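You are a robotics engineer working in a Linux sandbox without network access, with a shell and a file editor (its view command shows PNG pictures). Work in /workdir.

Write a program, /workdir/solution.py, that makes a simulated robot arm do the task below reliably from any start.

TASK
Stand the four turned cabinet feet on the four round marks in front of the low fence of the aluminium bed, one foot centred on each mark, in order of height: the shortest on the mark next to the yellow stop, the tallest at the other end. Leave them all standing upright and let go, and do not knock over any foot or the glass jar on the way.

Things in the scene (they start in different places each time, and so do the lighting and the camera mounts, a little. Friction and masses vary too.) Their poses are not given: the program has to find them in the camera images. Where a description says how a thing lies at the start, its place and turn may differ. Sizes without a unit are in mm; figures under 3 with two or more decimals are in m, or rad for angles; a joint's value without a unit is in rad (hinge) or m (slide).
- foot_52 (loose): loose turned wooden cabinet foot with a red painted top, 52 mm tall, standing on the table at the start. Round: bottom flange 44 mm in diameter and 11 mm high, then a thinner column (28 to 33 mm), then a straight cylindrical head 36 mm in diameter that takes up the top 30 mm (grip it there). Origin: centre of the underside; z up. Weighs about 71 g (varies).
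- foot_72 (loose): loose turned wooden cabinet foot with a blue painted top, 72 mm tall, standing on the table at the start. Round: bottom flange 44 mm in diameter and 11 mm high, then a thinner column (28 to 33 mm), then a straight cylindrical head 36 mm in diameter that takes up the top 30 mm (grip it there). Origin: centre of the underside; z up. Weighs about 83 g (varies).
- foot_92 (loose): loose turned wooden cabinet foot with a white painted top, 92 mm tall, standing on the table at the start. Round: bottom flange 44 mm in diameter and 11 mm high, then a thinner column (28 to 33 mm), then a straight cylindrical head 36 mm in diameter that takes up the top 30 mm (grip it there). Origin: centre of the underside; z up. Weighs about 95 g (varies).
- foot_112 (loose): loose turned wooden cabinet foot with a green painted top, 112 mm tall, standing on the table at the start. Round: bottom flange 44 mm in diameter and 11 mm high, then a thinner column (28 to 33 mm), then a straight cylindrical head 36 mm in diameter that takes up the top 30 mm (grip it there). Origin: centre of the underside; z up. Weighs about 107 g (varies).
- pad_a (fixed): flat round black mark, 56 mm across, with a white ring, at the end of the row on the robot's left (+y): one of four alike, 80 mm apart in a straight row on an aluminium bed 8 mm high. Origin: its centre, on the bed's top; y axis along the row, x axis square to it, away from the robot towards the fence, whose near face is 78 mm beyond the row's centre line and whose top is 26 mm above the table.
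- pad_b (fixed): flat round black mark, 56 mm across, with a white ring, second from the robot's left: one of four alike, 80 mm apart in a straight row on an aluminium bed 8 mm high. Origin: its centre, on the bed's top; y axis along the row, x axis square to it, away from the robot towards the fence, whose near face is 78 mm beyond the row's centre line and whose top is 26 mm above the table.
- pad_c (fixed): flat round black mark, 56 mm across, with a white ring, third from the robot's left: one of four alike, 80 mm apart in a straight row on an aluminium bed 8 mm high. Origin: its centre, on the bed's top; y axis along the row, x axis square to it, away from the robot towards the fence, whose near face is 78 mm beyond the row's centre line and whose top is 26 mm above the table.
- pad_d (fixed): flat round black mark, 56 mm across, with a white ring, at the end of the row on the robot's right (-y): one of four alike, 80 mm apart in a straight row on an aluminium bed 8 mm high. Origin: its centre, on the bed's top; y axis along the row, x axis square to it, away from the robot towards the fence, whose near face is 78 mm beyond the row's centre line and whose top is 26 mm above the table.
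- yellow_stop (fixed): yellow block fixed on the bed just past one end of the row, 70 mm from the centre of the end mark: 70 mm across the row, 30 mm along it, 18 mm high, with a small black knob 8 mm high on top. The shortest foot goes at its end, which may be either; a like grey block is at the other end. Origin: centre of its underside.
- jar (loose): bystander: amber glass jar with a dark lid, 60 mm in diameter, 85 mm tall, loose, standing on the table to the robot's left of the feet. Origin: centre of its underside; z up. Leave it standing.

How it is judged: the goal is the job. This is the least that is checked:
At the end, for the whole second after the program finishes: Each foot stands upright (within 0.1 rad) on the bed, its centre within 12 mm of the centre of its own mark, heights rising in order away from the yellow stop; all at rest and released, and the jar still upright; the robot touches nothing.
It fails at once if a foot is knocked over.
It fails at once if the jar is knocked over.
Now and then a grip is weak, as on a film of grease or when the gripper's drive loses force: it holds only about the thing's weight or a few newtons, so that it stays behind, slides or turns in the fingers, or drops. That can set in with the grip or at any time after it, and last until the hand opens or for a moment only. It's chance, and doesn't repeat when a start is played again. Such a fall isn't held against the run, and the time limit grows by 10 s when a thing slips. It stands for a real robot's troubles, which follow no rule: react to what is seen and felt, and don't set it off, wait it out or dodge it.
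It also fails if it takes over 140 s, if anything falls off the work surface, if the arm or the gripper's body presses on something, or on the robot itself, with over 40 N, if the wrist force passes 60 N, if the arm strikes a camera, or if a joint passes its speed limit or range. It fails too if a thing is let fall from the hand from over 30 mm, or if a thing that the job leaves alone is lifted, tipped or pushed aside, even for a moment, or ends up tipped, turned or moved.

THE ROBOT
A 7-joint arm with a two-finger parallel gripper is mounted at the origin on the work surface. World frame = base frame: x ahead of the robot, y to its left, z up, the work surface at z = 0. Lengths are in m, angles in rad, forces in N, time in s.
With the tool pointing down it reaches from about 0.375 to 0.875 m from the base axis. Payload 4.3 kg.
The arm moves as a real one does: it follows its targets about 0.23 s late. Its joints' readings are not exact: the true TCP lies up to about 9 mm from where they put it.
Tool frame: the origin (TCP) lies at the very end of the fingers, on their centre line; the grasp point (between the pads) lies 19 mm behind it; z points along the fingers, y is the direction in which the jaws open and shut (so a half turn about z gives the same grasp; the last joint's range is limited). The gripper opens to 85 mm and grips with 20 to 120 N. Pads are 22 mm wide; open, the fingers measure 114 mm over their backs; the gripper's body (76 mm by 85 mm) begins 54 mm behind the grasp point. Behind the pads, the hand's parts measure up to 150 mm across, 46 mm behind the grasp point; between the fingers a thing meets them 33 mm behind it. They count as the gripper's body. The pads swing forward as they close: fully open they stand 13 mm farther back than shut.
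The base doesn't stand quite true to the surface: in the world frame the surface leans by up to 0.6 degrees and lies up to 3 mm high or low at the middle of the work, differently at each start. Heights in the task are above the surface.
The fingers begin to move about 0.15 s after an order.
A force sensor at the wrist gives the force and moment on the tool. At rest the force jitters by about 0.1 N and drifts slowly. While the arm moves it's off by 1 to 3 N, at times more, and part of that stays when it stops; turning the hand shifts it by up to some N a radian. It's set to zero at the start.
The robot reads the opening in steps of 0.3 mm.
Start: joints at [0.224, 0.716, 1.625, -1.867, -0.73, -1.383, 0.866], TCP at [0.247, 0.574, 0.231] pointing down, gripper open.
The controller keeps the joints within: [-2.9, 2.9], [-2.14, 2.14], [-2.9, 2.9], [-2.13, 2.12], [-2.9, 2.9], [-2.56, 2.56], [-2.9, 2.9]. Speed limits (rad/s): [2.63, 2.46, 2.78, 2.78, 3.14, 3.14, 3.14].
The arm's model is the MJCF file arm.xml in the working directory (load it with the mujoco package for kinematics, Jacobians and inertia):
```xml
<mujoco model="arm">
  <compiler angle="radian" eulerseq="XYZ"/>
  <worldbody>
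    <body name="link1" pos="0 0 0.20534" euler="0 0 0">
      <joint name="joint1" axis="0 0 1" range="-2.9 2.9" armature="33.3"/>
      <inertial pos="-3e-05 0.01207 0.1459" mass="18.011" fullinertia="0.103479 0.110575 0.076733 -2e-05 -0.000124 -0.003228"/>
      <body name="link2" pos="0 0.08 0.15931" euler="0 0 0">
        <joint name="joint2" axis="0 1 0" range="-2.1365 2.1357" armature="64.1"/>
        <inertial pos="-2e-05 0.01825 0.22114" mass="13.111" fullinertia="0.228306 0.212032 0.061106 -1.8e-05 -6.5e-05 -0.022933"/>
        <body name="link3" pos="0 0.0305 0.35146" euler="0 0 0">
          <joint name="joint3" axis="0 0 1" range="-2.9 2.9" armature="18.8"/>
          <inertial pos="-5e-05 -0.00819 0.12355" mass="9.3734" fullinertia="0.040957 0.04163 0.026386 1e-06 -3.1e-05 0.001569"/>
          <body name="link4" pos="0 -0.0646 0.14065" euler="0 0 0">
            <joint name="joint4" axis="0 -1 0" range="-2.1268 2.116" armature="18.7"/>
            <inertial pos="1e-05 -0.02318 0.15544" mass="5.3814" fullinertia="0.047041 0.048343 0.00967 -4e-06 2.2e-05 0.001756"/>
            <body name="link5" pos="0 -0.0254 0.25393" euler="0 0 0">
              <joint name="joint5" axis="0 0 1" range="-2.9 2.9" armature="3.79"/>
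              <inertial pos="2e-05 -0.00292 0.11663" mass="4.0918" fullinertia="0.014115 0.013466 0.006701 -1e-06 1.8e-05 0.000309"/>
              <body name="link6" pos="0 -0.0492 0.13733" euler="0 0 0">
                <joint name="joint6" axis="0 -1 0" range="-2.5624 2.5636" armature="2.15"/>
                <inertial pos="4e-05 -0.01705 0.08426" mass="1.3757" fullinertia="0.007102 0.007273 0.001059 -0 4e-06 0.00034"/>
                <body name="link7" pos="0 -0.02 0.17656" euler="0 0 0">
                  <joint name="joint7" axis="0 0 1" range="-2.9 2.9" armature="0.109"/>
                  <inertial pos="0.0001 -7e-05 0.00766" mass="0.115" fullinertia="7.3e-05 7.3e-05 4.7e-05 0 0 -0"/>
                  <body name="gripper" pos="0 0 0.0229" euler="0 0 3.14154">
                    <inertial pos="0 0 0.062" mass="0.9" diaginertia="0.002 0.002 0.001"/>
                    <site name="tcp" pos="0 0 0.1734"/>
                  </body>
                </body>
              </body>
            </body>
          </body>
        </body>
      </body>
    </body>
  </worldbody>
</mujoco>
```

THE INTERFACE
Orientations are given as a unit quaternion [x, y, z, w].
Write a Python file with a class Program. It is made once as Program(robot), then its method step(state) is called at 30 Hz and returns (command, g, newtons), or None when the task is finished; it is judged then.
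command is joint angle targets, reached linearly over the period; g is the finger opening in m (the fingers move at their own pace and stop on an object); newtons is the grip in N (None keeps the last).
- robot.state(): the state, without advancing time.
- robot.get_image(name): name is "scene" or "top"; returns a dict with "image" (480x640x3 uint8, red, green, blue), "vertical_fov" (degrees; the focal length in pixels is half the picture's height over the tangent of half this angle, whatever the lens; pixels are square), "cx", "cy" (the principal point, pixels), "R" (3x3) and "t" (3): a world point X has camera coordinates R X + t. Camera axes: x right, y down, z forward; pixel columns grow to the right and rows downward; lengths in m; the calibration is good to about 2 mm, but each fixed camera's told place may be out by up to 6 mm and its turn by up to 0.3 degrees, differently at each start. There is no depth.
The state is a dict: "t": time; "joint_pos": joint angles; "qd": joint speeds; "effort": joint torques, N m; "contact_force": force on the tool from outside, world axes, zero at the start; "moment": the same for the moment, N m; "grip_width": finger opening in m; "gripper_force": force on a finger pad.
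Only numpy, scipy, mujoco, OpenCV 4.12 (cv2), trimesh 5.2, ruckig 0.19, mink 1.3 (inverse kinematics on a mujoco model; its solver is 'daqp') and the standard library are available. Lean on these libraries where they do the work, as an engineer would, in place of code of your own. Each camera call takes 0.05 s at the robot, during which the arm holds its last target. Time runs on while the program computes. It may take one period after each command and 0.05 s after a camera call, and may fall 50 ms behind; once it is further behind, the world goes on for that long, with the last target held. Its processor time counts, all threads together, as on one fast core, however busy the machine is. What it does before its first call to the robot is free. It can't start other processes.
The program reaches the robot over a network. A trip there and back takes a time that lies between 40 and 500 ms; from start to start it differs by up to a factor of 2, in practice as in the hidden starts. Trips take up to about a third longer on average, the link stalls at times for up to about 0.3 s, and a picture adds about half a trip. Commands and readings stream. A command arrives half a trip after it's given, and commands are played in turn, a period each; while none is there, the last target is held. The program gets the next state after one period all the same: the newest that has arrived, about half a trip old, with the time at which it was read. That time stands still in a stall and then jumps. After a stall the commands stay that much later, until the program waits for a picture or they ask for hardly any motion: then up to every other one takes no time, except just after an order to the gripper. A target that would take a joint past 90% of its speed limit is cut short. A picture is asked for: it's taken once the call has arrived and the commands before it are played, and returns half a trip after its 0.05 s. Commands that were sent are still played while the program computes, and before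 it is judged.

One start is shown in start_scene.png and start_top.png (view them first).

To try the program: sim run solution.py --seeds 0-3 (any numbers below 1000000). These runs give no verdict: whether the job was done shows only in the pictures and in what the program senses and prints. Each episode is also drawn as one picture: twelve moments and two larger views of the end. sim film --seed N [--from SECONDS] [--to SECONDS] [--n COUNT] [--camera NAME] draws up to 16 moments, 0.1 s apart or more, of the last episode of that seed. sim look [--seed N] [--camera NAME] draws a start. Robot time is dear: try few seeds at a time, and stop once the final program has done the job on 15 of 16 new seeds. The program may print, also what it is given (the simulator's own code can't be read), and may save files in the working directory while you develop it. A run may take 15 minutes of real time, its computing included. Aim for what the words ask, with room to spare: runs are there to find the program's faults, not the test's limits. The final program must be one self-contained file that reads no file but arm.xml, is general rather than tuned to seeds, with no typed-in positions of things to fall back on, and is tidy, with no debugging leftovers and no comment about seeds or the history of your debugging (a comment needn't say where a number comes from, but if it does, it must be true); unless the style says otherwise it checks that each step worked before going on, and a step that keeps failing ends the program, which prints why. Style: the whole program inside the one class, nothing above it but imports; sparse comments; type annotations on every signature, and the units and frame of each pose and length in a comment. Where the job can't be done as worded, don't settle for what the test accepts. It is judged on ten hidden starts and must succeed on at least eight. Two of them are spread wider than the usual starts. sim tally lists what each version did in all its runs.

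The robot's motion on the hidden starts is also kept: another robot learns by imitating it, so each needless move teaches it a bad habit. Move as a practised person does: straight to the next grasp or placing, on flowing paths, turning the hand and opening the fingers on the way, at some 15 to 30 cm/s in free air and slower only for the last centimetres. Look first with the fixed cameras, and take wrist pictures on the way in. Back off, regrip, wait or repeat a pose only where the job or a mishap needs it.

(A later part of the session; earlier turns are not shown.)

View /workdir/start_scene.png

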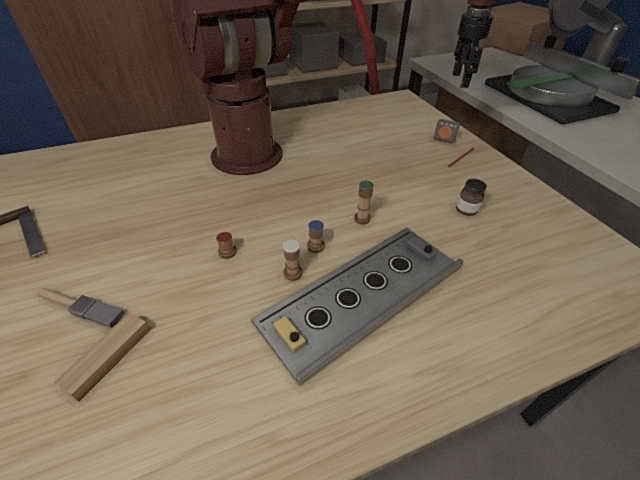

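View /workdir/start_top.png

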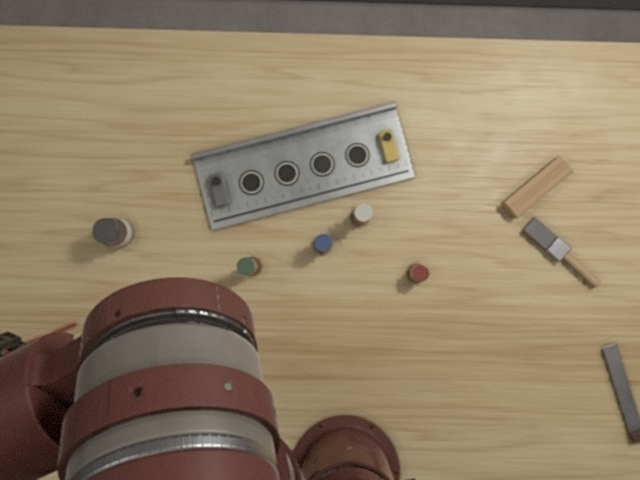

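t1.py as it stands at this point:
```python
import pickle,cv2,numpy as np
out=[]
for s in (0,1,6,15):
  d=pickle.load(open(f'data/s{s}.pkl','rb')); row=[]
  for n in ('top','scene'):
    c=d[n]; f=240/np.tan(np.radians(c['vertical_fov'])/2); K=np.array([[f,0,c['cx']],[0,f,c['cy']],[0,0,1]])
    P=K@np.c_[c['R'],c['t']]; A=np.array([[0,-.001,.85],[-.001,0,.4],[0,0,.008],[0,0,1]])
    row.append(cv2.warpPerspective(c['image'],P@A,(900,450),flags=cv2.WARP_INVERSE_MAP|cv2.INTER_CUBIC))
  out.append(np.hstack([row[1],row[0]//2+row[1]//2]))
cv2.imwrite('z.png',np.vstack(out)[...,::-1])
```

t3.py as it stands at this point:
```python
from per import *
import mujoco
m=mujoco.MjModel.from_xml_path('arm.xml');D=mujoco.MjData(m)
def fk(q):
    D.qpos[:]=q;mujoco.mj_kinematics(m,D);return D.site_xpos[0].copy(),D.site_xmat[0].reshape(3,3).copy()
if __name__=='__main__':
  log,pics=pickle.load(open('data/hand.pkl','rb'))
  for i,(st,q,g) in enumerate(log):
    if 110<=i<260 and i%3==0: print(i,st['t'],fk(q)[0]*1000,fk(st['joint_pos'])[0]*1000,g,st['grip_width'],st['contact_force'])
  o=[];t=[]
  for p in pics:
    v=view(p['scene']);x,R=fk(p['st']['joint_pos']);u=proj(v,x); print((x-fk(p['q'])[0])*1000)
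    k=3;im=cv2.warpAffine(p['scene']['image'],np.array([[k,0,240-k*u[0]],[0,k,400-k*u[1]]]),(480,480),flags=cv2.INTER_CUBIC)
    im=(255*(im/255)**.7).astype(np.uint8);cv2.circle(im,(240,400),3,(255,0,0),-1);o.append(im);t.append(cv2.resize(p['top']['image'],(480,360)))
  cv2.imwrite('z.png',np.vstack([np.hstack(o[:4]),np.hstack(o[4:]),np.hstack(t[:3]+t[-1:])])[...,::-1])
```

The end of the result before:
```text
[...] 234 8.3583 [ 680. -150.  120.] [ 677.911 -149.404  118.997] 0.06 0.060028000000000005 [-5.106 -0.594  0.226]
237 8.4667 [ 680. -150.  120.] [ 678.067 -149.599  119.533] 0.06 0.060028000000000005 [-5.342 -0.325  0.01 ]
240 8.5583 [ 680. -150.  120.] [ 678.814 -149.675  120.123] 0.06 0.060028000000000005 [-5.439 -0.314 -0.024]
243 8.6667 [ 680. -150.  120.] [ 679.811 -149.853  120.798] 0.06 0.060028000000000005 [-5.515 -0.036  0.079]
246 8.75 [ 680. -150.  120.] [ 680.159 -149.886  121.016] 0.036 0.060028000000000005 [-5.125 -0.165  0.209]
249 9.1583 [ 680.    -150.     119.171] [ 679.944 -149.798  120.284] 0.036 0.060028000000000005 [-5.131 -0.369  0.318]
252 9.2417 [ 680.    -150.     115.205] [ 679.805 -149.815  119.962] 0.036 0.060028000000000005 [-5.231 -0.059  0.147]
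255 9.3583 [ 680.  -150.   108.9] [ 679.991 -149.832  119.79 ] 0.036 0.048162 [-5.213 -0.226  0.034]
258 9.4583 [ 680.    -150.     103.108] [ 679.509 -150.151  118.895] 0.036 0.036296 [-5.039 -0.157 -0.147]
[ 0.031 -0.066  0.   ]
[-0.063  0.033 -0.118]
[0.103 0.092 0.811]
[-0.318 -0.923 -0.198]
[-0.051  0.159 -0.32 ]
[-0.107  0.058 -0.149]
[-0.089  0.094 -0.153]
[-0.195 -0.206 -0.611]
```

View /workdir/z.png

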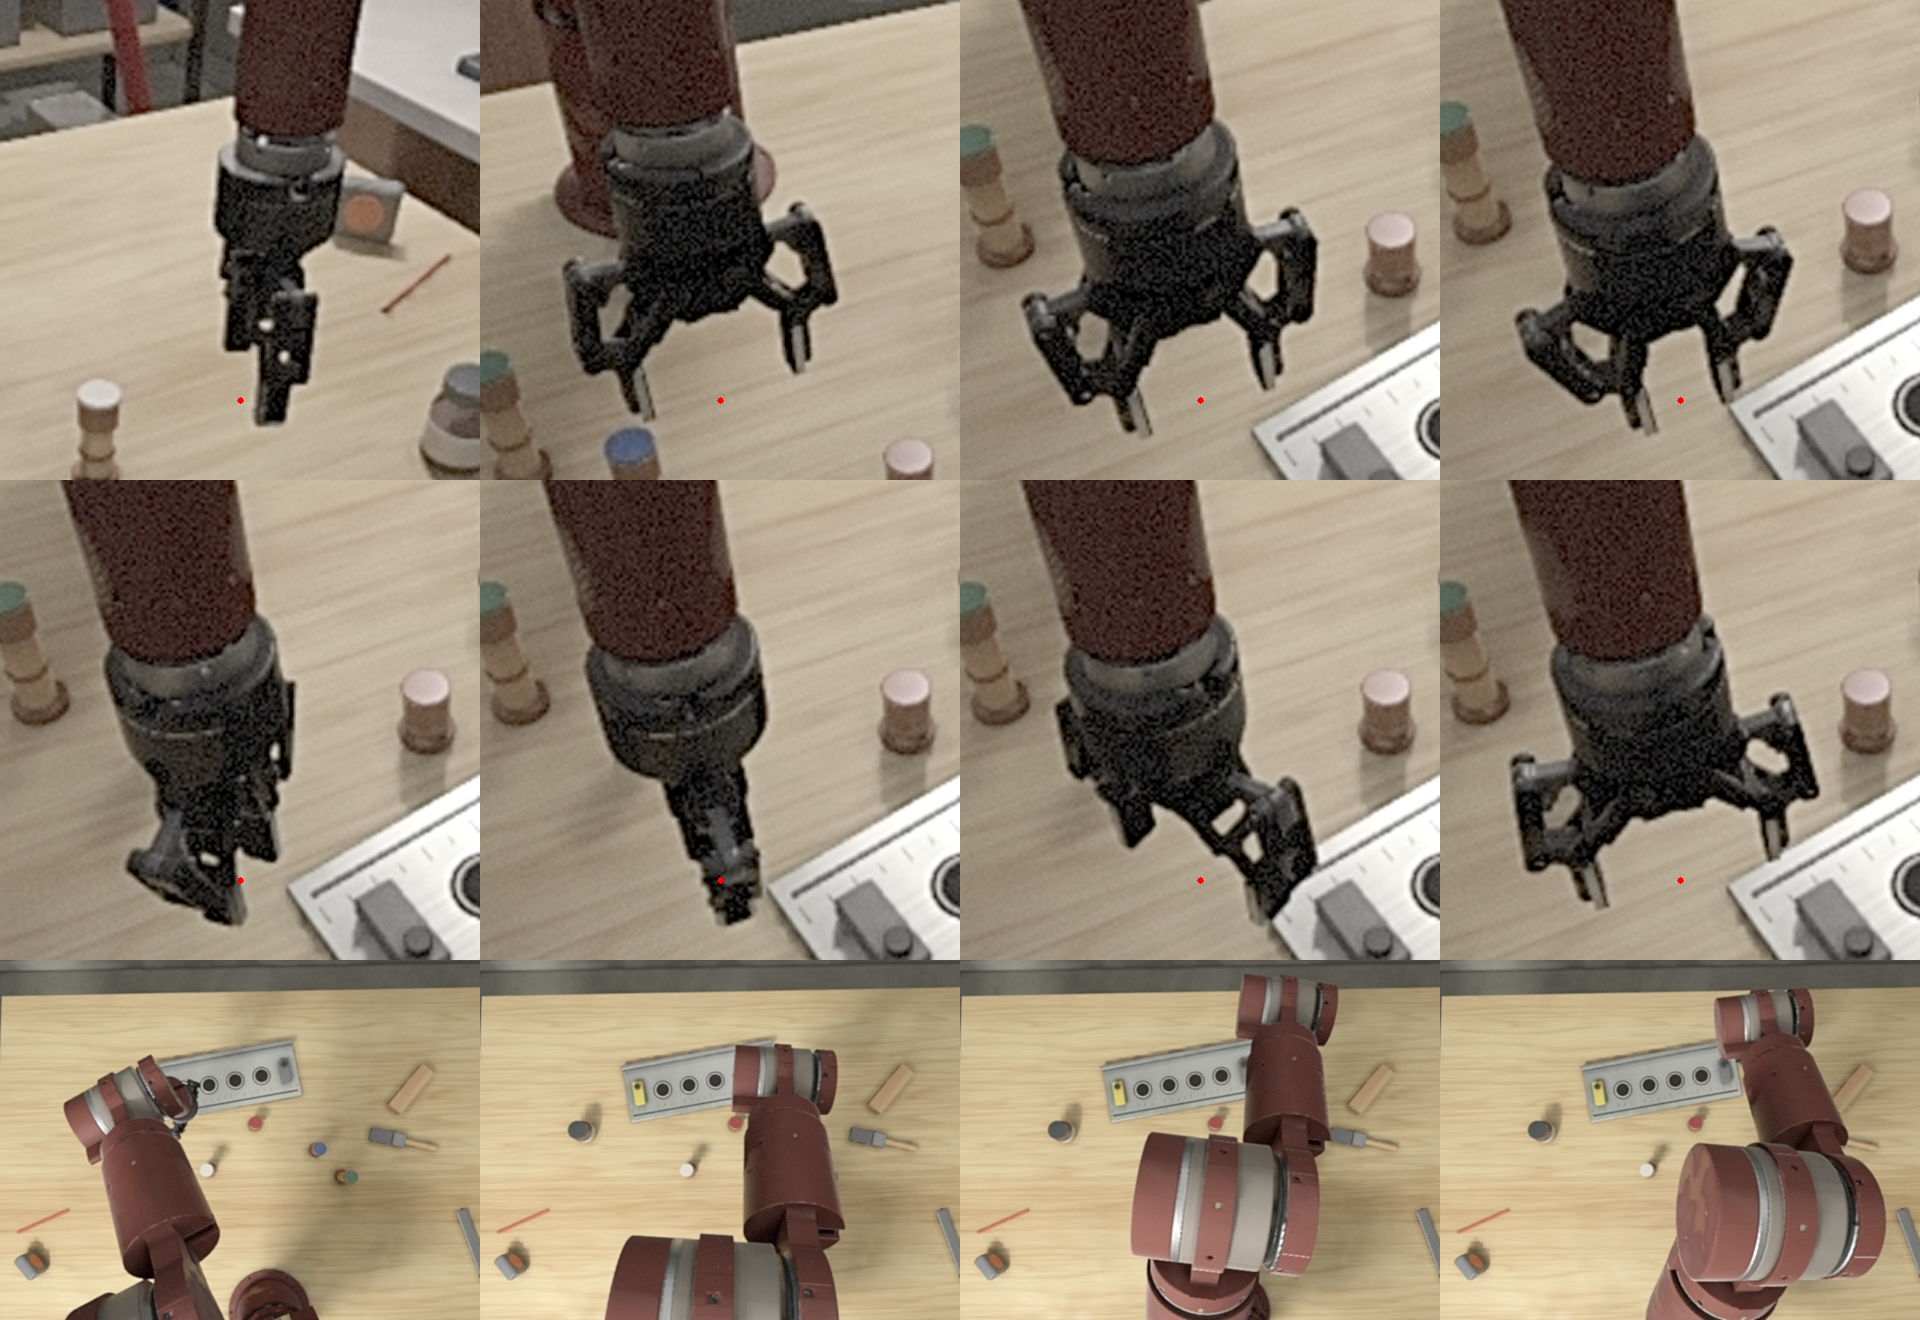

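```bash
cd /workdir; cat > vis.py <<'E'
from __future__ import annotations

import itertools
from collections.abc import Callable, Generator
from dataclasses import dataclass, field, replace

import cv2
import mink
import mujoco
import numpy as np
from scipy import ndimage
from scipy.interpolate import BSpline
from scipy.spatial.transform import Rotation


class Program:
    UP = np.array([0.0, 0.0, 1.0])
    BED_TOP = 0.008
    PITCH = 0.080

    class Mishap(Exception):
        """A step did not work."""

    @dataclass(eq=False)
    class Thing:
        name: str
        height: float  # m
        profile: list[tuple[float, float, float]]  # cylinders (from, to, radius) along the axis, m
        paint: tuple[float, float]  # colour of the top: log(red / green), log(green / blue)
        base: np.ndarray | None = None  # centre of the underside, m, table frame
        axis: np.ndarray | None = None  # unit vector from base to top, table frame

    @dataclass
    class View:
        matrix: np.ndarray  # 3x4, from the table frame (m) to pixels
        eye: np.ndarray  # m, table frame
        image: np.ndarray
        log: np.ndarray  # logarithm of the smoothed image

        def project(self, points: np.ndarray) -> np.ndarray:
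            h = points.reshape(-1, 3) @ self.matrix[:, :3].T + self.matrix[:, 3]
            return (h[:, :2] / h[:, 2:]).reshape(*points.shape[:-1], 2)

        def jacobian(self, point: np.ndarray) -> np.ndarray:
            return (self.project(point + 1e-3 * np.eye(3)) - self.project(point)).T / 1e-3

    def __init__(self, robot):
        cv2.setNumThreads(1)
        self.robot = robot
        self.model = mujoco.MjModel.from_xml_path("arm.xml")
        self.data = mujoco.MjData(self.model)
        paints = {52: (0.75, 0.0), 72: (-0.25, -0.4), 92: (0.04, 0.06), 112: (-0.25, 0.17)}
        self.feet = [
            self.Thing(f"foot_{mm}", mm / 1e3,
                       [(0, 0.011, 0.022), (0.011, mm / 1e3 - 0.03, 0.015), (mm / 1e3 - 0.03, mm / 1e3, 0.018)], paint)
            for mm, paint in paints.items()]
        self.jar = self.Thing("jar", 0.085, [(0, 0.06, 0.03), (0.06, 0.085, 0.027)], (0.0, 0.0))
        self.shifts = {"top": np.zeros(3), "scene": np.zeros(3)}

    # ---- Vision ----

    def view(self, camera: str, shot: dict | None = None) -> Program.View:
        shot = shot or self.robot.get_image(camera)
        image, turn = np.ascontiguousarray(shot["image"]), np.asarray(shot["R"])
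        focal = len(image) / 2 / np.tan(np.radians(shot["vertical_fov"]) / 2)
        lens = np.array([[focal, 0, shot["cx"]], [0, focal, shot["cy"]], [0, 0, 1]])
        eye = self.shifts[camera] - turn.T @ shot["t"]
        log = np.log(cv2.GaussianBlur(image.astype(np.float32), (0, 0), 0.6) + 10)
        return self.View(lens @ np.c_[turn, -turn @ eye], eye, image, log)

    @staticmethod
    def sample(image: np.ndarray, pixels: np.ndarray) -> np.ndarray:
        return cv2.remap(image, pixels.astype(np.float32), None, cv2.INTER_LINEAR, borderMode=cv2.BORDER_REPLICATE)

    def find_marks(self, view: Program.View) -> np.ndarray:
        """Centres of the four marks from right to left, m, table frame."""
        cell, half = 0.0015, 22  # m to a pixel of the rectified picture; the template's radius in pixels
        plane = np.array([[cell, 0, 0.35], [0, cell, -0.55], [0, 0, self.BED_TOP], [0, 0, 1]])
        flat = cv2.warpPerspective(view.image[..., 1].astype(np.float32), view.matrix @ plane, (400, 730),
                                   flags=cv2.WARP_INVERSE_MAP | cv2.INTER_LINEAR, borderMode=cv2.BORDER_REFLECT)
        radius = np.hypot(*np.mgrid[-half:half + 1, -half:half + 1]) * cell
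        ring = np.interp(radius, [0.0185, 0.0222, 0.026, 0.03], [0, 0.9, 0.1, 0.75]).astype(np.float32)
        match = cv2.matchTemplate(flat, ring, cv2.TM_CCOEFF_NORMED)
        peaks = np.argwhere((match == ndimage.maximum_filter(match, 21)) & (match > 0.45))[:, ::-1]
        rows = np.array([np.linspace(a, b, 4) for a, b in itertools.combinations(peaks, 2)
                         if abs(np.hypot(*(a - b)) * cell - 3 * self.PITCH) < 0.008])
        scores = self.sample(match, rows).min(1) if len(rows) else np.zeros(1)
        if scores.max() < 0.4:
            raise self.Mishap("the row of marks is not to be seen")
        return np.c_[rows[scores.argmax()] + half, np.ones(4)] @ plane[:3].T

    def find_bed(self) -> list[Program.View]:
        """Aligns the two cameras on the marks, and orders the marks from the yellow stop."""
        shots = {camera: self.robot.get_image(camera) for camera in self.shifts}
        rows = {camera: self.find_marks(self.view(camera, shot)) for camera, shot in shots.items()}
        marks = np.mean(list(rows.values()), axis=0)
        self.shifts = {camera: (marks - row).mean(0) for camera, row in rows.items()}
        views = [self.view(camera, shot) for camera, shot in shots.items()]
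        along = self.unit(marks[3] - marks[0])
        ridge = np.outer(np.linspace(-0.025, 0.025, 5), np.cross(along, self.UP)) + 0.018 * self.UP
        self.stops = np.array([marks[0] - 0.07 * along + ridge, marks[3] + 0.07 * along + ridge])
        yellow = sum(self.sample(v.log, v.project(self.stops)).mean(1) @ [0.5, 0.5, -1] for v in views)
        if abs(yellow[0] - yellow[1]) < 0.15:
            raise self.Mishap("the yellow stop cannot be told from the grey one")
        self.marks = dict(zip(self.feet, marks if yellow[0] > yellow[1] else marks[::-1]))
        return views

    @staticmethod
    def unit(v: np.ndarray) -> np.ndarray:
        return v / (np.linalg.norm(v, axis=-1, keepdims=True) + 1e-12)

    def thing_parts(self, thing: Program.Thing) -> list[np.ndarray]:
        """Rim points of each of a thing's cylinders, and last of its top face; m, table frame."""
        u = self.unit(np.cross(thing.axis, np.eye(3)[np.abs(thing.axis).argmin()]))
        angles = np.linspace(0, 2 * np.pi, 24, endpoint=False)
        rim = np.outer(np.cos(angles), u) + np.outer(np.sin(angles), np.cross(thing.axis, u))
        parts = [thing.base + np.r_[a * thing.axis + r * rim, b * thing.axis + r * rim] for a, b, r in thing.profile]
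        return parts + [parts[-1][len(rim):]]

    @staticmethod
    def hand_bars(opening: float) -> np.ndarray:
        """The +y half of the hand as rounded bars (y0, z0, y1, z1, radius, half width in x); m, tool frame.

        The first is the pad, the last two are the body, the others are the finger's linkage.
        """
        lean = np.arcsin((opening / 2 - 0.0057) / 0.0575)
        y, z = opening / 2 + 0.0075, 0.0575 * np.cos(lean) - 0.1017
        knuckle = (0.0306 + 0.0317 * np.cos(0.58 - lean), -0.1077 + 0.0317 * np.sin(0.58 - lean))
        return np.array([(y, z, y, z + 0.0375, 0.007, 0.011),
                         (0.0132, -0.1017, y, z, 0.006, 0.0195),
                         (y, z, y + 0.018, z - 0.0065, 0.006, 0.0135),
                         (y + 0.018, z - 0.0065, *knuckle, 0.006, 0.0135),
                         (*knuckle, 0.0306, -0.1077, 0.006, 0.009),
                         (0, -0.102, 0.028, -0.102, 0.014, 0.03),
                         (0, -0.145, 0, -0.3, 0.0425, 0.038)])

    def hand_parts(self, pose: np.ndarray, opening: float) -> list[np.ndarray]:
        """Corner points of each bar of the hand and of its mirror image, in turn; m, table frame."""
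        angles = np.linspace(0, 2 * np.pi, 12, endpoint=False)
        rim = np.c_[np.zeros(12), np.cos(angles), np.sin(angles)]
        bars = [np.concatenate([radius * rim + (x, *end) for x in (-half, half) for end in ((y0, z0), (y1, z1))])
                for y0, z0, y1, z1, radius, half in self.hand_bars(opening)]
        return [(bar * (1, side, 1)) @ pose[:3, :3].T + pose[:3, 3] for bar in bars for side in (1, -1)]

    def outline(self, view: Program.View, parts: list[np.ndarray], covers: list[np.ndarray]) -> np.ndarray:
        """Rows (pixel, outward normal) round the convex parts' silhouette, except where the covers' lies."""
        fine = 3
        pixels = view.project(np.concatenate(parts))
        corner = pixels.min(0) - 4
        masks = np.zeros((2, *((pixels.max(0) + 4 - corner) * fine).astype(int)[::-1]), np.uint8)
        for mask, group in zip(masks, (parts, covers)):
            for part in group:
                hull = cv2.convexHull(np.rint((view.project(part) - corner) * fine * 16).astype(np.int32))
                cv2.fillConvexPoly(mask, hull, 255, shift=4)
        x, y = np.concatenate(cv2.findContours(masks[0], cv2.RETR_LIST, cv2.CHAIN_APPROX_NONE)[0])[::5, 0].T
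        slopes = cv2.spatialGradient(cv2.GaussianBlur(masks[0], (0, 0), 2))
        normals = -self.unit(np.c_[slopes[0][y, x], slopes[1][y, x]].astype(float))
        return np.c_[np.c_[x, y] / fine + corner, normals][cv2.dilate(masks[1], np.ones((7, 7)))[y, x] == 0]

    def align(self, view: Program.View, dark: np.ndarray, other: np.ndarray, reach: int) -> tuple[np.ndarray, float]:
        """The shift in pixels that best lays outlines on edges, and its score (at most 1).

        The picture must be darker inside the outline `dark`; any change of colour counts across `other`.
        """
        line, shift, best = np.r_[dark, other], np.zeros(2), 0.0
        if len(line) < 10:
            return shift, best
        for steps in (np.arange(-reach, reach + 1.0), np.linspace(-0.75, 0.75, 7)):
            shifts = shift + np.stack(np.meshgrid(steps, steps), -1).reshape(-1, 1, 2)
            outer, inner = (self.sample(view.log, line[:, :2] + d * line[:, 2:] + shifts) for d in (1.2, -1.2))
            change = (np.exp(outer) - np.exp(inner)) / np.exp(np.maximum(outer, inner)).mean((0, 1))
            edge = np.c_[change[:, :len(dark), 1:].mean(2), np.abs(change[:, len(dark):]).max(2)]
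            scores = (edge / (np.abs(edge) + 0.25)).mean(1)
            shift, best = shifts[scores.argmax(), 0], float(scores.max())
        return shift, best

    def match(self, view: Program.View, thing: Program.Thing, covers: list[np.ndarray],
              reach: int) -> tuple[np.ndarray, float]:
        """The level shift (m, table frame) that fits a thing to the picture, and its score."""
        *body, top = self.thing_parts(thing)
        facing = thing.axis @ self.unit(view.eye - top[0]) > 0.15
        sides = self.outline(view, body, covers + [top] * bool(facing))
        rim = self.outline(view, [top], covers) if facing else sides[:0]
        shift, score = self.align(view, sides, rim, reach)
        return np.r_[np.linalg.solve(view.jacobian(body[-1][0])[:, :2], shift), 0], score

    def paint_match(self, view: Program.View, thing: Program.Thing, tops: np.ndarray) -> np.ndarray:
        """How like the thing's paint (0 to 1) the picture is at these points; glare may pale the paint."""
        colour = -np.diff(self.sample(view.log, view.project(tops)[:, None] + [(-1, -1), (-1, 1), (1, -1), (1, 1)]).mean(1))
        glare = np.array([0.04, 0.05])
        pure = thing.paint - glare
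        share = np.clip((colour - glare) @ pure / (pure @ pure), 0.25, 1.6)
        return 1 / (1 + (np.linalg.norm(colour - glare - np.outer(share, pure), axis=1) / 0.09) ** 2)

    def in_sight(self, view: Program.View, points: np.ndarray) -> np.ndarray:
        """Which points (m, table frame) are in the picture and not behind the arm."""
        self.data.qpos[:] = self.state["joint_pos"]
        mujoco.mj_kinematics(self.model, self.data)
        joints = np.r_[self.data.xpos[1:], self.data.site_xpos]
        balls = np.linspace(joints[:-1], joints[1:], 5).reshape(-1, 3) - view.eye
        radii = np.tile([0.1, 0.1, 0.095, 0.075, 0.065, 0.045, 0.04, 0.035], 5)
        cones = np.sqrt(np.maximum(1 - radii ** 2 / (balls ** 2).sum(1), 0))
        hidden = (self.unit(points - view.eye) @ self.unit(balls).T > cones).any(1)
        pixels = view.project(points)
        return ~hidden & ((pixels > 5) & (pixels < np.array(view.image.shape[1::-1]) - 5)).all(1)

    def guesses(self, views, maps, sights, grid, thing, axis, count):
        h = thing.height
        total = 0
        for view, unlike, sight in zip(views, maps, sights):
            centres = grid
            side = self.unit(np.cross(view.eye - centres, axis)) * (thing.profile[0][2] + 0.008)
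            spine = centres[:, None] + np.outer([0.01 - h / 2, 0, h / 2 - 0.005], axis)
            inner = self.sample(unlike, view.project(spine)).mean(1)
            outer = self.sample(unlike, view.project(np.concatenate([spine + side[:, None], spine - side[:, None]], 1))).mean(1)
            total = total + sight * (inner - outer) * (0.3 + self.paint_match(view, thing, centres + axis * h / 2))
        total = total / np.maximum(sum(sights), 1.3)
        out = []
        for _ in range(count):
            c = grid[total.argmax()]
            out.append(replace(thing, base=c - axis * h / 2, axis=axis))
            total[np.abs(grid - c).max(1) < 0.018] = -1
        return out

    def judge(self, views, guess):
        top = (guess.base + guess.height * guess.axis)[None]
        seen = [v for v in views if self.in_sight(v, top)[0]]
        if not seen: return 0, guess, None
        shifts, scores = map(np.array, zip(*[self.match(v, guess, [], 4) for v in seen]))
        paints = np.array([self.paint_match(v, guess, top + s)[0] for v, s in zip(seen, shifts)])
        score = (scores * (0.5 + 0.5 * paints)).sum() / max(len(seen), 1.15) / (1 + (np.linalg.norm(np.ptp(shifts, axis=0)) / 0.015) ** 4)
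        return score, replace(guess, base=guess.base + shifts.mean(0)), (scores, paints, 1e3*(shifts[0]-shifts[-1])[:2])
E
cat > t4.py <<'E'
import pickle,cv2,numpy as np,time
from vis import *
np.set_printoptions(precision=2,suppress=True,linewidth=200)
class R:
    def __init__(s,d): s.d=d
    def get_image(s,n): return s.d[n]
ims=[]
for s in range(16):
    d=pickle.load(open(f'data/s{s}.pkl','rb')); P=Program(R(d)); P.state=d['st']; t=time.process_time()
    views=P.find_bed(); t1=time.process_time()
    maps=[]
    for v in views:
        df=v.log-np.log(cv2.medianBlur(v.image,51)+np.float32(10)); u=np.abs(df[...,2])+3*np.abs(np.diff(df)).sum(2)
        maps.append(cv2.GaussianBlur(np.clip(u/.6,0,1),(0,0),2))
    grid=np.mgrid[.25:.85:.005,-.55:.55:.005,0:1].reshape(3,-1).T
    sights=[P.in_sight(v,grid+[0,0,.07]) for v in views]
    im=cv2.resize(views[1].image,None,fx=2,fy=2)
    for th in P.feet+[P.jar]:
        r=[P.judge(views,g) for g in P.guesses(views,maps,sights,grid+[0,0,th.height/2],th,P.UP,5)]
        k=int(np.argmax([x[0] for x in r])); b=r[k]
        second=max([x[0] for x in r if np.linalg.norm(x[1].base-b[1].base)>.03]+[0])
        print(s,th.name,k,'%.2f %.2f'%(b[0],second),b[1].base[:2],*b[2])
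        for p in P.outline(views[1],P.thing_parts(b[1]),[]): im[int(p[1]*2+1),min(1279,int(p[0]*2+1))]=(0,255,255)
    ims.append(im[320:680,140:1040]); print(t1-t,time.process_time()-t1)
cv2.imwrite('z.png',np.vstack([np.hstack(ims[i:i+2]) for i in (6,8,10,14)])[...,::-1])
from t3 import fk
log,pics=pickle.load(open('data/hand.pkl','rb')); o=[]; P=Program(None)
for p in pics:
    v=P.view('scene',p['scene']);x,Rm=fk(p['st']['joint_pos']);T=np.eye(4);T[:3,:3]=Rm;T[:3,3]=x
    parts=P.hand_parts(T,p['st']['grip_width']); L=P.outline(v,parts[:-4],parts[-4:]); sh,sc=P.align(v,L,L[:0],12)
    print(sh,sc,1e3*np.linalg.pinv(v.jacobian(x+[0,0,.06]))@sh)
    u=v.project(x);k=4;im=cv2.warpAffine(v.image,np.array([[k,0,240-k*u[0]],[0,k,380-k*u[1]]]),(480,480),flags=cv2.INTER_CUBIC);im=(255*(im/255)**.7).astype(np.uint8)
    for q in L: cv2.circle(im,tuple(np.rint((q[:2]+sh-u)*k+[240,380]).astype(int)),1,(0,255,255),-1)
    o.append(im)
cv2.imwrite('z2.png',np.vstack([np.hstack(o[:4]),np.hstack(o[4:])])[...,::-1])
E
OMP_NUM_THREADS=1 python t4.py
```

View /workdir/z2.png

View /workdir/z.png

```text
0 foot_52 0 0.52 0.32 [0.53 0.08] [0.52 0.56] [0.92 0.89] [ 3.09 -1.96]
0 foot_72 0 0.49 0.27 [0.57 0.31] [0.57 0.56] [1.   0.94] [ 4.45 -8.09]
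0 foot_92 0 0.50 0.31 [ 0.54 -0.08] [0.49 0.54] [0.95 0.94] [-1.78  0.47]
0 foot_112 0 0.50 0.28 [ 0.47 -0.12] [0.49 0.57] [1.   0.79] [2.17 0.21]
0 jar 0 0.27 0.18 [ 0.54 -0.07] [0.27 0.28] [1. 1.] [-2.77 -4.75]
0.03903063000000001 0.312679911
1 foot_52 0 0.44 0.28 [0.54 0.03] [0.49 0.56] [0.92 0.48] [-0.66 -0.3 ]
1 foot_72 0 0.55 0.30 [ 0.46 -0.15] [0.52 0.62] [0.97 0.87] [-0.77 -0.86]
1 foot_92 0 0.53 0.29 [0.41 0.17] [0.47 0.62] [0.92 0.93] [-0.12 -1.4 ]
1 foot_112 0 0.48 0.09 [ 0.38 -0.22] [0.44 0.53] [0.99 0.96] [-1.33 -0.29]
1 jar 1 0.48 0.26 [0.52 0.47] [0.39 0.58] [0.98 0.99] [-0.03 -0.07]
0.036754328 0.29160479399999994
2 foot_52 0 0.53 0.30 [0.46 0.08] [0.55 0.63] [0.88 0.75] [-0.28  2.95]
2 foot_72 0 0.51 0.30 [0.43 0.31] [0.64] [0.83] [0. 0.]
2 foot_92 0 0.52 0.33 [ 0.47 -0.02] [0.51 0.57] [0.96 0.97] [-3.76  3.7 ]
2 foot_112 0 0.47 0.28 [ 0.34 -0.29] [0.52 0.51] [1.   0.78] [-6.65 -0.64]
2 jar 3 0.51 0.27 [0.48 0.41] [0.47 0.59] [0.94 0.92] [ 3.16 -1.97]
0.027510661999999853 0.2840475680000001
3 foot_52 0 0.51 0.21 [0.47 0.09] [0.53 0.58] [0.93 0.79] [-3.62  2.03]
3 foot_72 0 0.45 0.25 [ 0.4  -0.28] [0.46 0.49] [1. 1.] [-6.92  0.67]
3 foot_92 0 0.44 0.32 [0.38 0.19] [0.51] [1.] [0. 0.]
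3 foot_112 0 0.44 0.24 [ 0.4  -0.17] [0.44 0.47] [0.99 0.96] [-6.71 -0.17]
3 jar 0 0.44 0.29 [0.57 0.39] [0.41 0.47] [1. 1.] [-3.56  2.35]
0.025623289999999965 0.28148785600000004
4 foot_52 0 0.40 0.30 [0.42 0.02] [0.39 0.5 ] [0.86 0.79] [ 4.4  -0.38]
4 foot_72 0 0.49 0.30 [0.5  0.26] [0.49 0.59] [0.95 0.79] [ 3.33 -4.95]
4 foot_92 0 0.47 0.25 [ 0.48 -0.11] [0.47 0.49] [0.98 0.99] [1.84 3.64]
4 foot_112 0 0.47 0.18 [ 0.36 -0.27] [0.45 0.56] [0.99 0.96] [5.99 5.09]
4 jar 4 0.34 0.22 [0.56 0.34] [0.37 0.51] [0.9 0.5] [ 3.06 -7.48]
0.030562943999999925 0.297950519
5 foot_52 0 0.56 0.27 [0.46 0.14] [0.52 0.62] [0.97 0.98] [0.34 1.72]
5 foot_72 0 0.47 0.27 [ 0.54 -0.32] [0.51 0.58] [1.   0.93] [-8.14  3.64]
5 foot_92 0 0.51 0.23 [ 0.42 -0.06] [0.51 0.57] [0.91 0.98] [-4.11  4.89]
5 foot_112 0 0.45 0.28 [ 0.47 -0.13] [0.45 0.49] [0.98 1.  ] [-5.71  4.19]
5 jar 1 0.49 0.30 [0.53 0.44] [0.42 0.59] [0.99 0.95] [ 3.27 -3.03]
0.028748712000000065 0.2772353929999998
6 foot_52 0 0.46 0.23 [ 0.47 -0.02] [0.42 0.55] [0.76 1.  ] [-0.41  0.74]
6 foot_72 0 0.48 0.27 [ 0.46 -0.26] [0.44 0.61] [0.81 0.85] [0.23 1.12]
6 foot_92 0 0.51 0.32 [0.56 0.31] [0.46 0.57] [0.99 0.94] [-0.   -2.69]
6 foot_112 0 0.48 0.22 [0.42 0.14] [0.44 0.6 ] [0.81 0.85] [ 2.48 -2.43]
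6 jar 0 0.26 0.25 [0.56 0.32] [0.26 0.3 ] [0.91 0.83] [ 1.67 -4.59]
0.024689278999999953 0.2793547649999999
7 foot_52 0 0.51 0.31 [0.47 0.04] [0.56 0.54] [0.98 0.74] [-0.32 -0.31]
7 foot_72 0 0.49 0.22 [ 0.46 -0.04] [0.51 0.53] [1.   0.73] [-0.63  0.51]
7 foot_92 3 0.33 0.33 [0.63 0.08] [0.42 0.28] [0.9  0.92] [-4.82  0.49]
7 foot_112 0 0.42 0.20 [0.55 0.32] [0.52 0.47] [0.93 0.5 ] [ 1.34 -4.76]
7 jar 0 0.26 0.25 [ 0.5  -0.32] [0.3  0.24] [0.95 0.94] [3.   2.23]
0.026401270000000032 0.28730185100000005
8 foot_52 0 0.45 0.26 [0.48 0.06] [0.48 0.58] [0.83 0.62] [-3.78  1.26]
8 foot_72 0 0.51 0.24 [ 0.52 -0.1 ] [0.5  0.57] [0.99 0.85] [0.01 1.45]
8 foot_92 1 0.44 0.32 [0.44 0.33] [0.49 0.48] [0.9  0.96] [-4.14  6.26]
8 foot_112 0 0.54 0.30 [ 0.41 -0.29] [0.52 0.56] [1.   0.99] [-2.77 -1.23]
8 jar 4 0.25 0.25 [0.65 0.08] [0.36 0.26] [0.99 0.97] [-10.09  -1.54]
0.023975158000000274 0.2696329679999998
9 foot_52 0 0.55 0.32 [0.45 0.25] [0.54 0.61] [0.86 0.98] [ 0.72 -0.63]
9 foot_72 0 0.55 0.28 [ 0.52 -0.06] [0.52 0.59] [1.   0.98] [0.03 0.71]
9 foot_92 0 0.50 0.23 [ 0.47 -0.17] [0.49 0.53] [1.   0.93] [-2.39  2.12]
9 foot_112 0 0.51 0.27 [ 0.43 -0.05] [0.52 0.5 ] [1. 1.] [1.4  0.47]
9 jar 2 0.42 0.20 [0.42 0.45] [0.32 0.59] [0.92 0.87] [ 5.38 -2.18]
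0.02456530800000012 0.26777995600000004
10 foot_52 0 0.37 0.26 [0.53 0.16] [0.48 0.51] [0.67 0.33] [ 2.05 -0.86]
10 foot_72 0 0.49 0.29 [ 0.5  -0.23] [0.53 0.53] [0.99 0.69] [-0.29  0.91]
10 foot_92 0 0.50 0.22 [0.4 0.2] [0.48 0.56] [0.96 0.96] [ 4.03 -3.51]
10 foot_112 0 0.51 0.24 [ 0.52 -0.12] [0.5  0.54] [1.   0.91] [0.81 0.07]
10 jar 1 0.40 0.25 [0.57 0.43] [0.35 0.52] [0.91 1.  ] [ 4.65 -6.32]
0.025826019999999783 0.2744213910000002
11 foot_52 0 0.51 0.36 [ 0.53 -0.17] [0.46 0.6 ] [0.84 0.99] [-1.49  1.73]
11 foot_72 0 0.51 0.17 [0.38 0.27] [0.61] [0.9] [0. 0.]
11 foot_92 1 0.48 0.28 [0.55 0.  ] [0.44 0.58] [0.94 0.88] [-2.63  2.53]
11 foot_112 0 0.57 0.22 [ 0.42 -0.17] [0.53 0.64] [0.99 0.97] [-2.32  1.07]
11 jar 3 0.28 0.19 [ 0.67 -0.03] [0.27 0.31] [1.   0.95] [ 5.63 -1.38]
0.02350236799999994 0.27095082800000014
12 foot_52 0 0.58 0.28 [ 0.49 -0.21] [0.56 0.62] [0.99 0.9 ] [-1.76 -0.76]
12 foot_72 0 0.59 0.20 [ 0.54 -0.07] [0.56 0.63] [1. 1.] [-2.78  0.34]
12 foot_92 1 0.48 0.32 [0.38 0.32] [0.55] [1.] [0. 0.]
12 foot_112 0 0.49 0.23 [0.43 0.06] [0.52 0.51] [0.98 0.93] [-5.16  2.83]
12 jar 4 0.31 0.19 [0.55 0.34] [0.31 0.37] [0.96 0.99] [-7.25 -3.22]
0.024641658999999372 0.2696514670000001
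13 foot_52 0 0.50 0.29 [0.54 0.04] [0.44 0.61] [0.83 0.96] [-1.59  1.43]
13 foot_72 0 0.50 0.28 [ 0.48 -0.14] [0.45 0.61] [0.77 0.99] [-2.  -0.4]
13 foot_92 0 0.52 0.16 [0.49 0.23] [0.48 0.58] [0.95 0.94] [-1.66  0.19]
13 foot_112 0 0.50 0.30 [ 0.45 -0.24] [0.45 0.55] [0.96 1.  ] [-1.8  -0.81]
13 jar 2 0.45 0.26 [0.6  0.39] [0.35 0.59] [0.91 0.93] [-1.96  0.33]
0.02516519000000006 0.2779371940000006
14 foot_52 0 0.46 0.24 [ 0.53 -0.14] [0.54 0.51] [0.96 0.56] [-2.17 -0.14]
14 foot_72 0 0.44 0.25 [0.39 0.2 ] [0.46 0.48] [0.99 0.72] [-1.67 -1.14]
14 foot_92 1 0.47 0.31 [0.47 0.09] [0.49 0.51] [0.88 0.98] [-5.48  0.68]
14 foot_112 0 0.43 0.29 [ 0.32 -0.28] [0.47 0.44] [1.   0.79] [-3.47 -0.59]
14 jar 4 0.30 0.26 [0.56 0.39] [0.35 0.39] [0.98 0.35] [-3.21 -1.99]
0.025020329000000174 0.2743626610000005
15 foot_52 0 0.49 0.31 [0.43 0.02] [0.48 0.56] [0.79 0.93] [-1.62 -0.4 ]
15 foot_72 0 0.48 0.27 [0.48 0.15] [0.43 0.56] [0.86 0.99] [-0.54 -0.5 ]
15 foot_92 0 0.46 0.30 [0.45 0.26] [0.46 0.52] [0.92 0.88] [-0.67 -0.65]
15 foot_112 0 0.46 0.27 [ 0.39 -0.28] [0.45 0.52] [1.   0.94] [-5.59 -1.47]
15 jar 0 0.30 0.21 [0.45 0.28] [0.26 0.35] [1.   0.99] [-1.07 -2.83]
0.02764566100000021 0.2741818709999997
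[ 2.75 -0.75] 0.5026692748069763 [2.453 4.647 1.769]
[ 1.   -0.25] 0.5466330051422119 [0.26  1.708 0.124]
[0.75 0.25] 0.5475771427154541 [ 0.605  0.905 -0.42 ]
[1.   1.25] 0.5969668626785278 [ 1.826  0.788 -1.443]
[-2.25  0.5 ] 0.4624537527561188 [-0.568 -3.394  0.068]
[0.75 0.  ] 0.4248669445514679 [ 0.367  1.049 -0.183]
[1.25 1.75] 0.39736995100975037 [ 2.485  0.893 -1.983]
[ 3.   -0.25] 0.4995335042476654 [ 1.202  4.322 -0.493]
```

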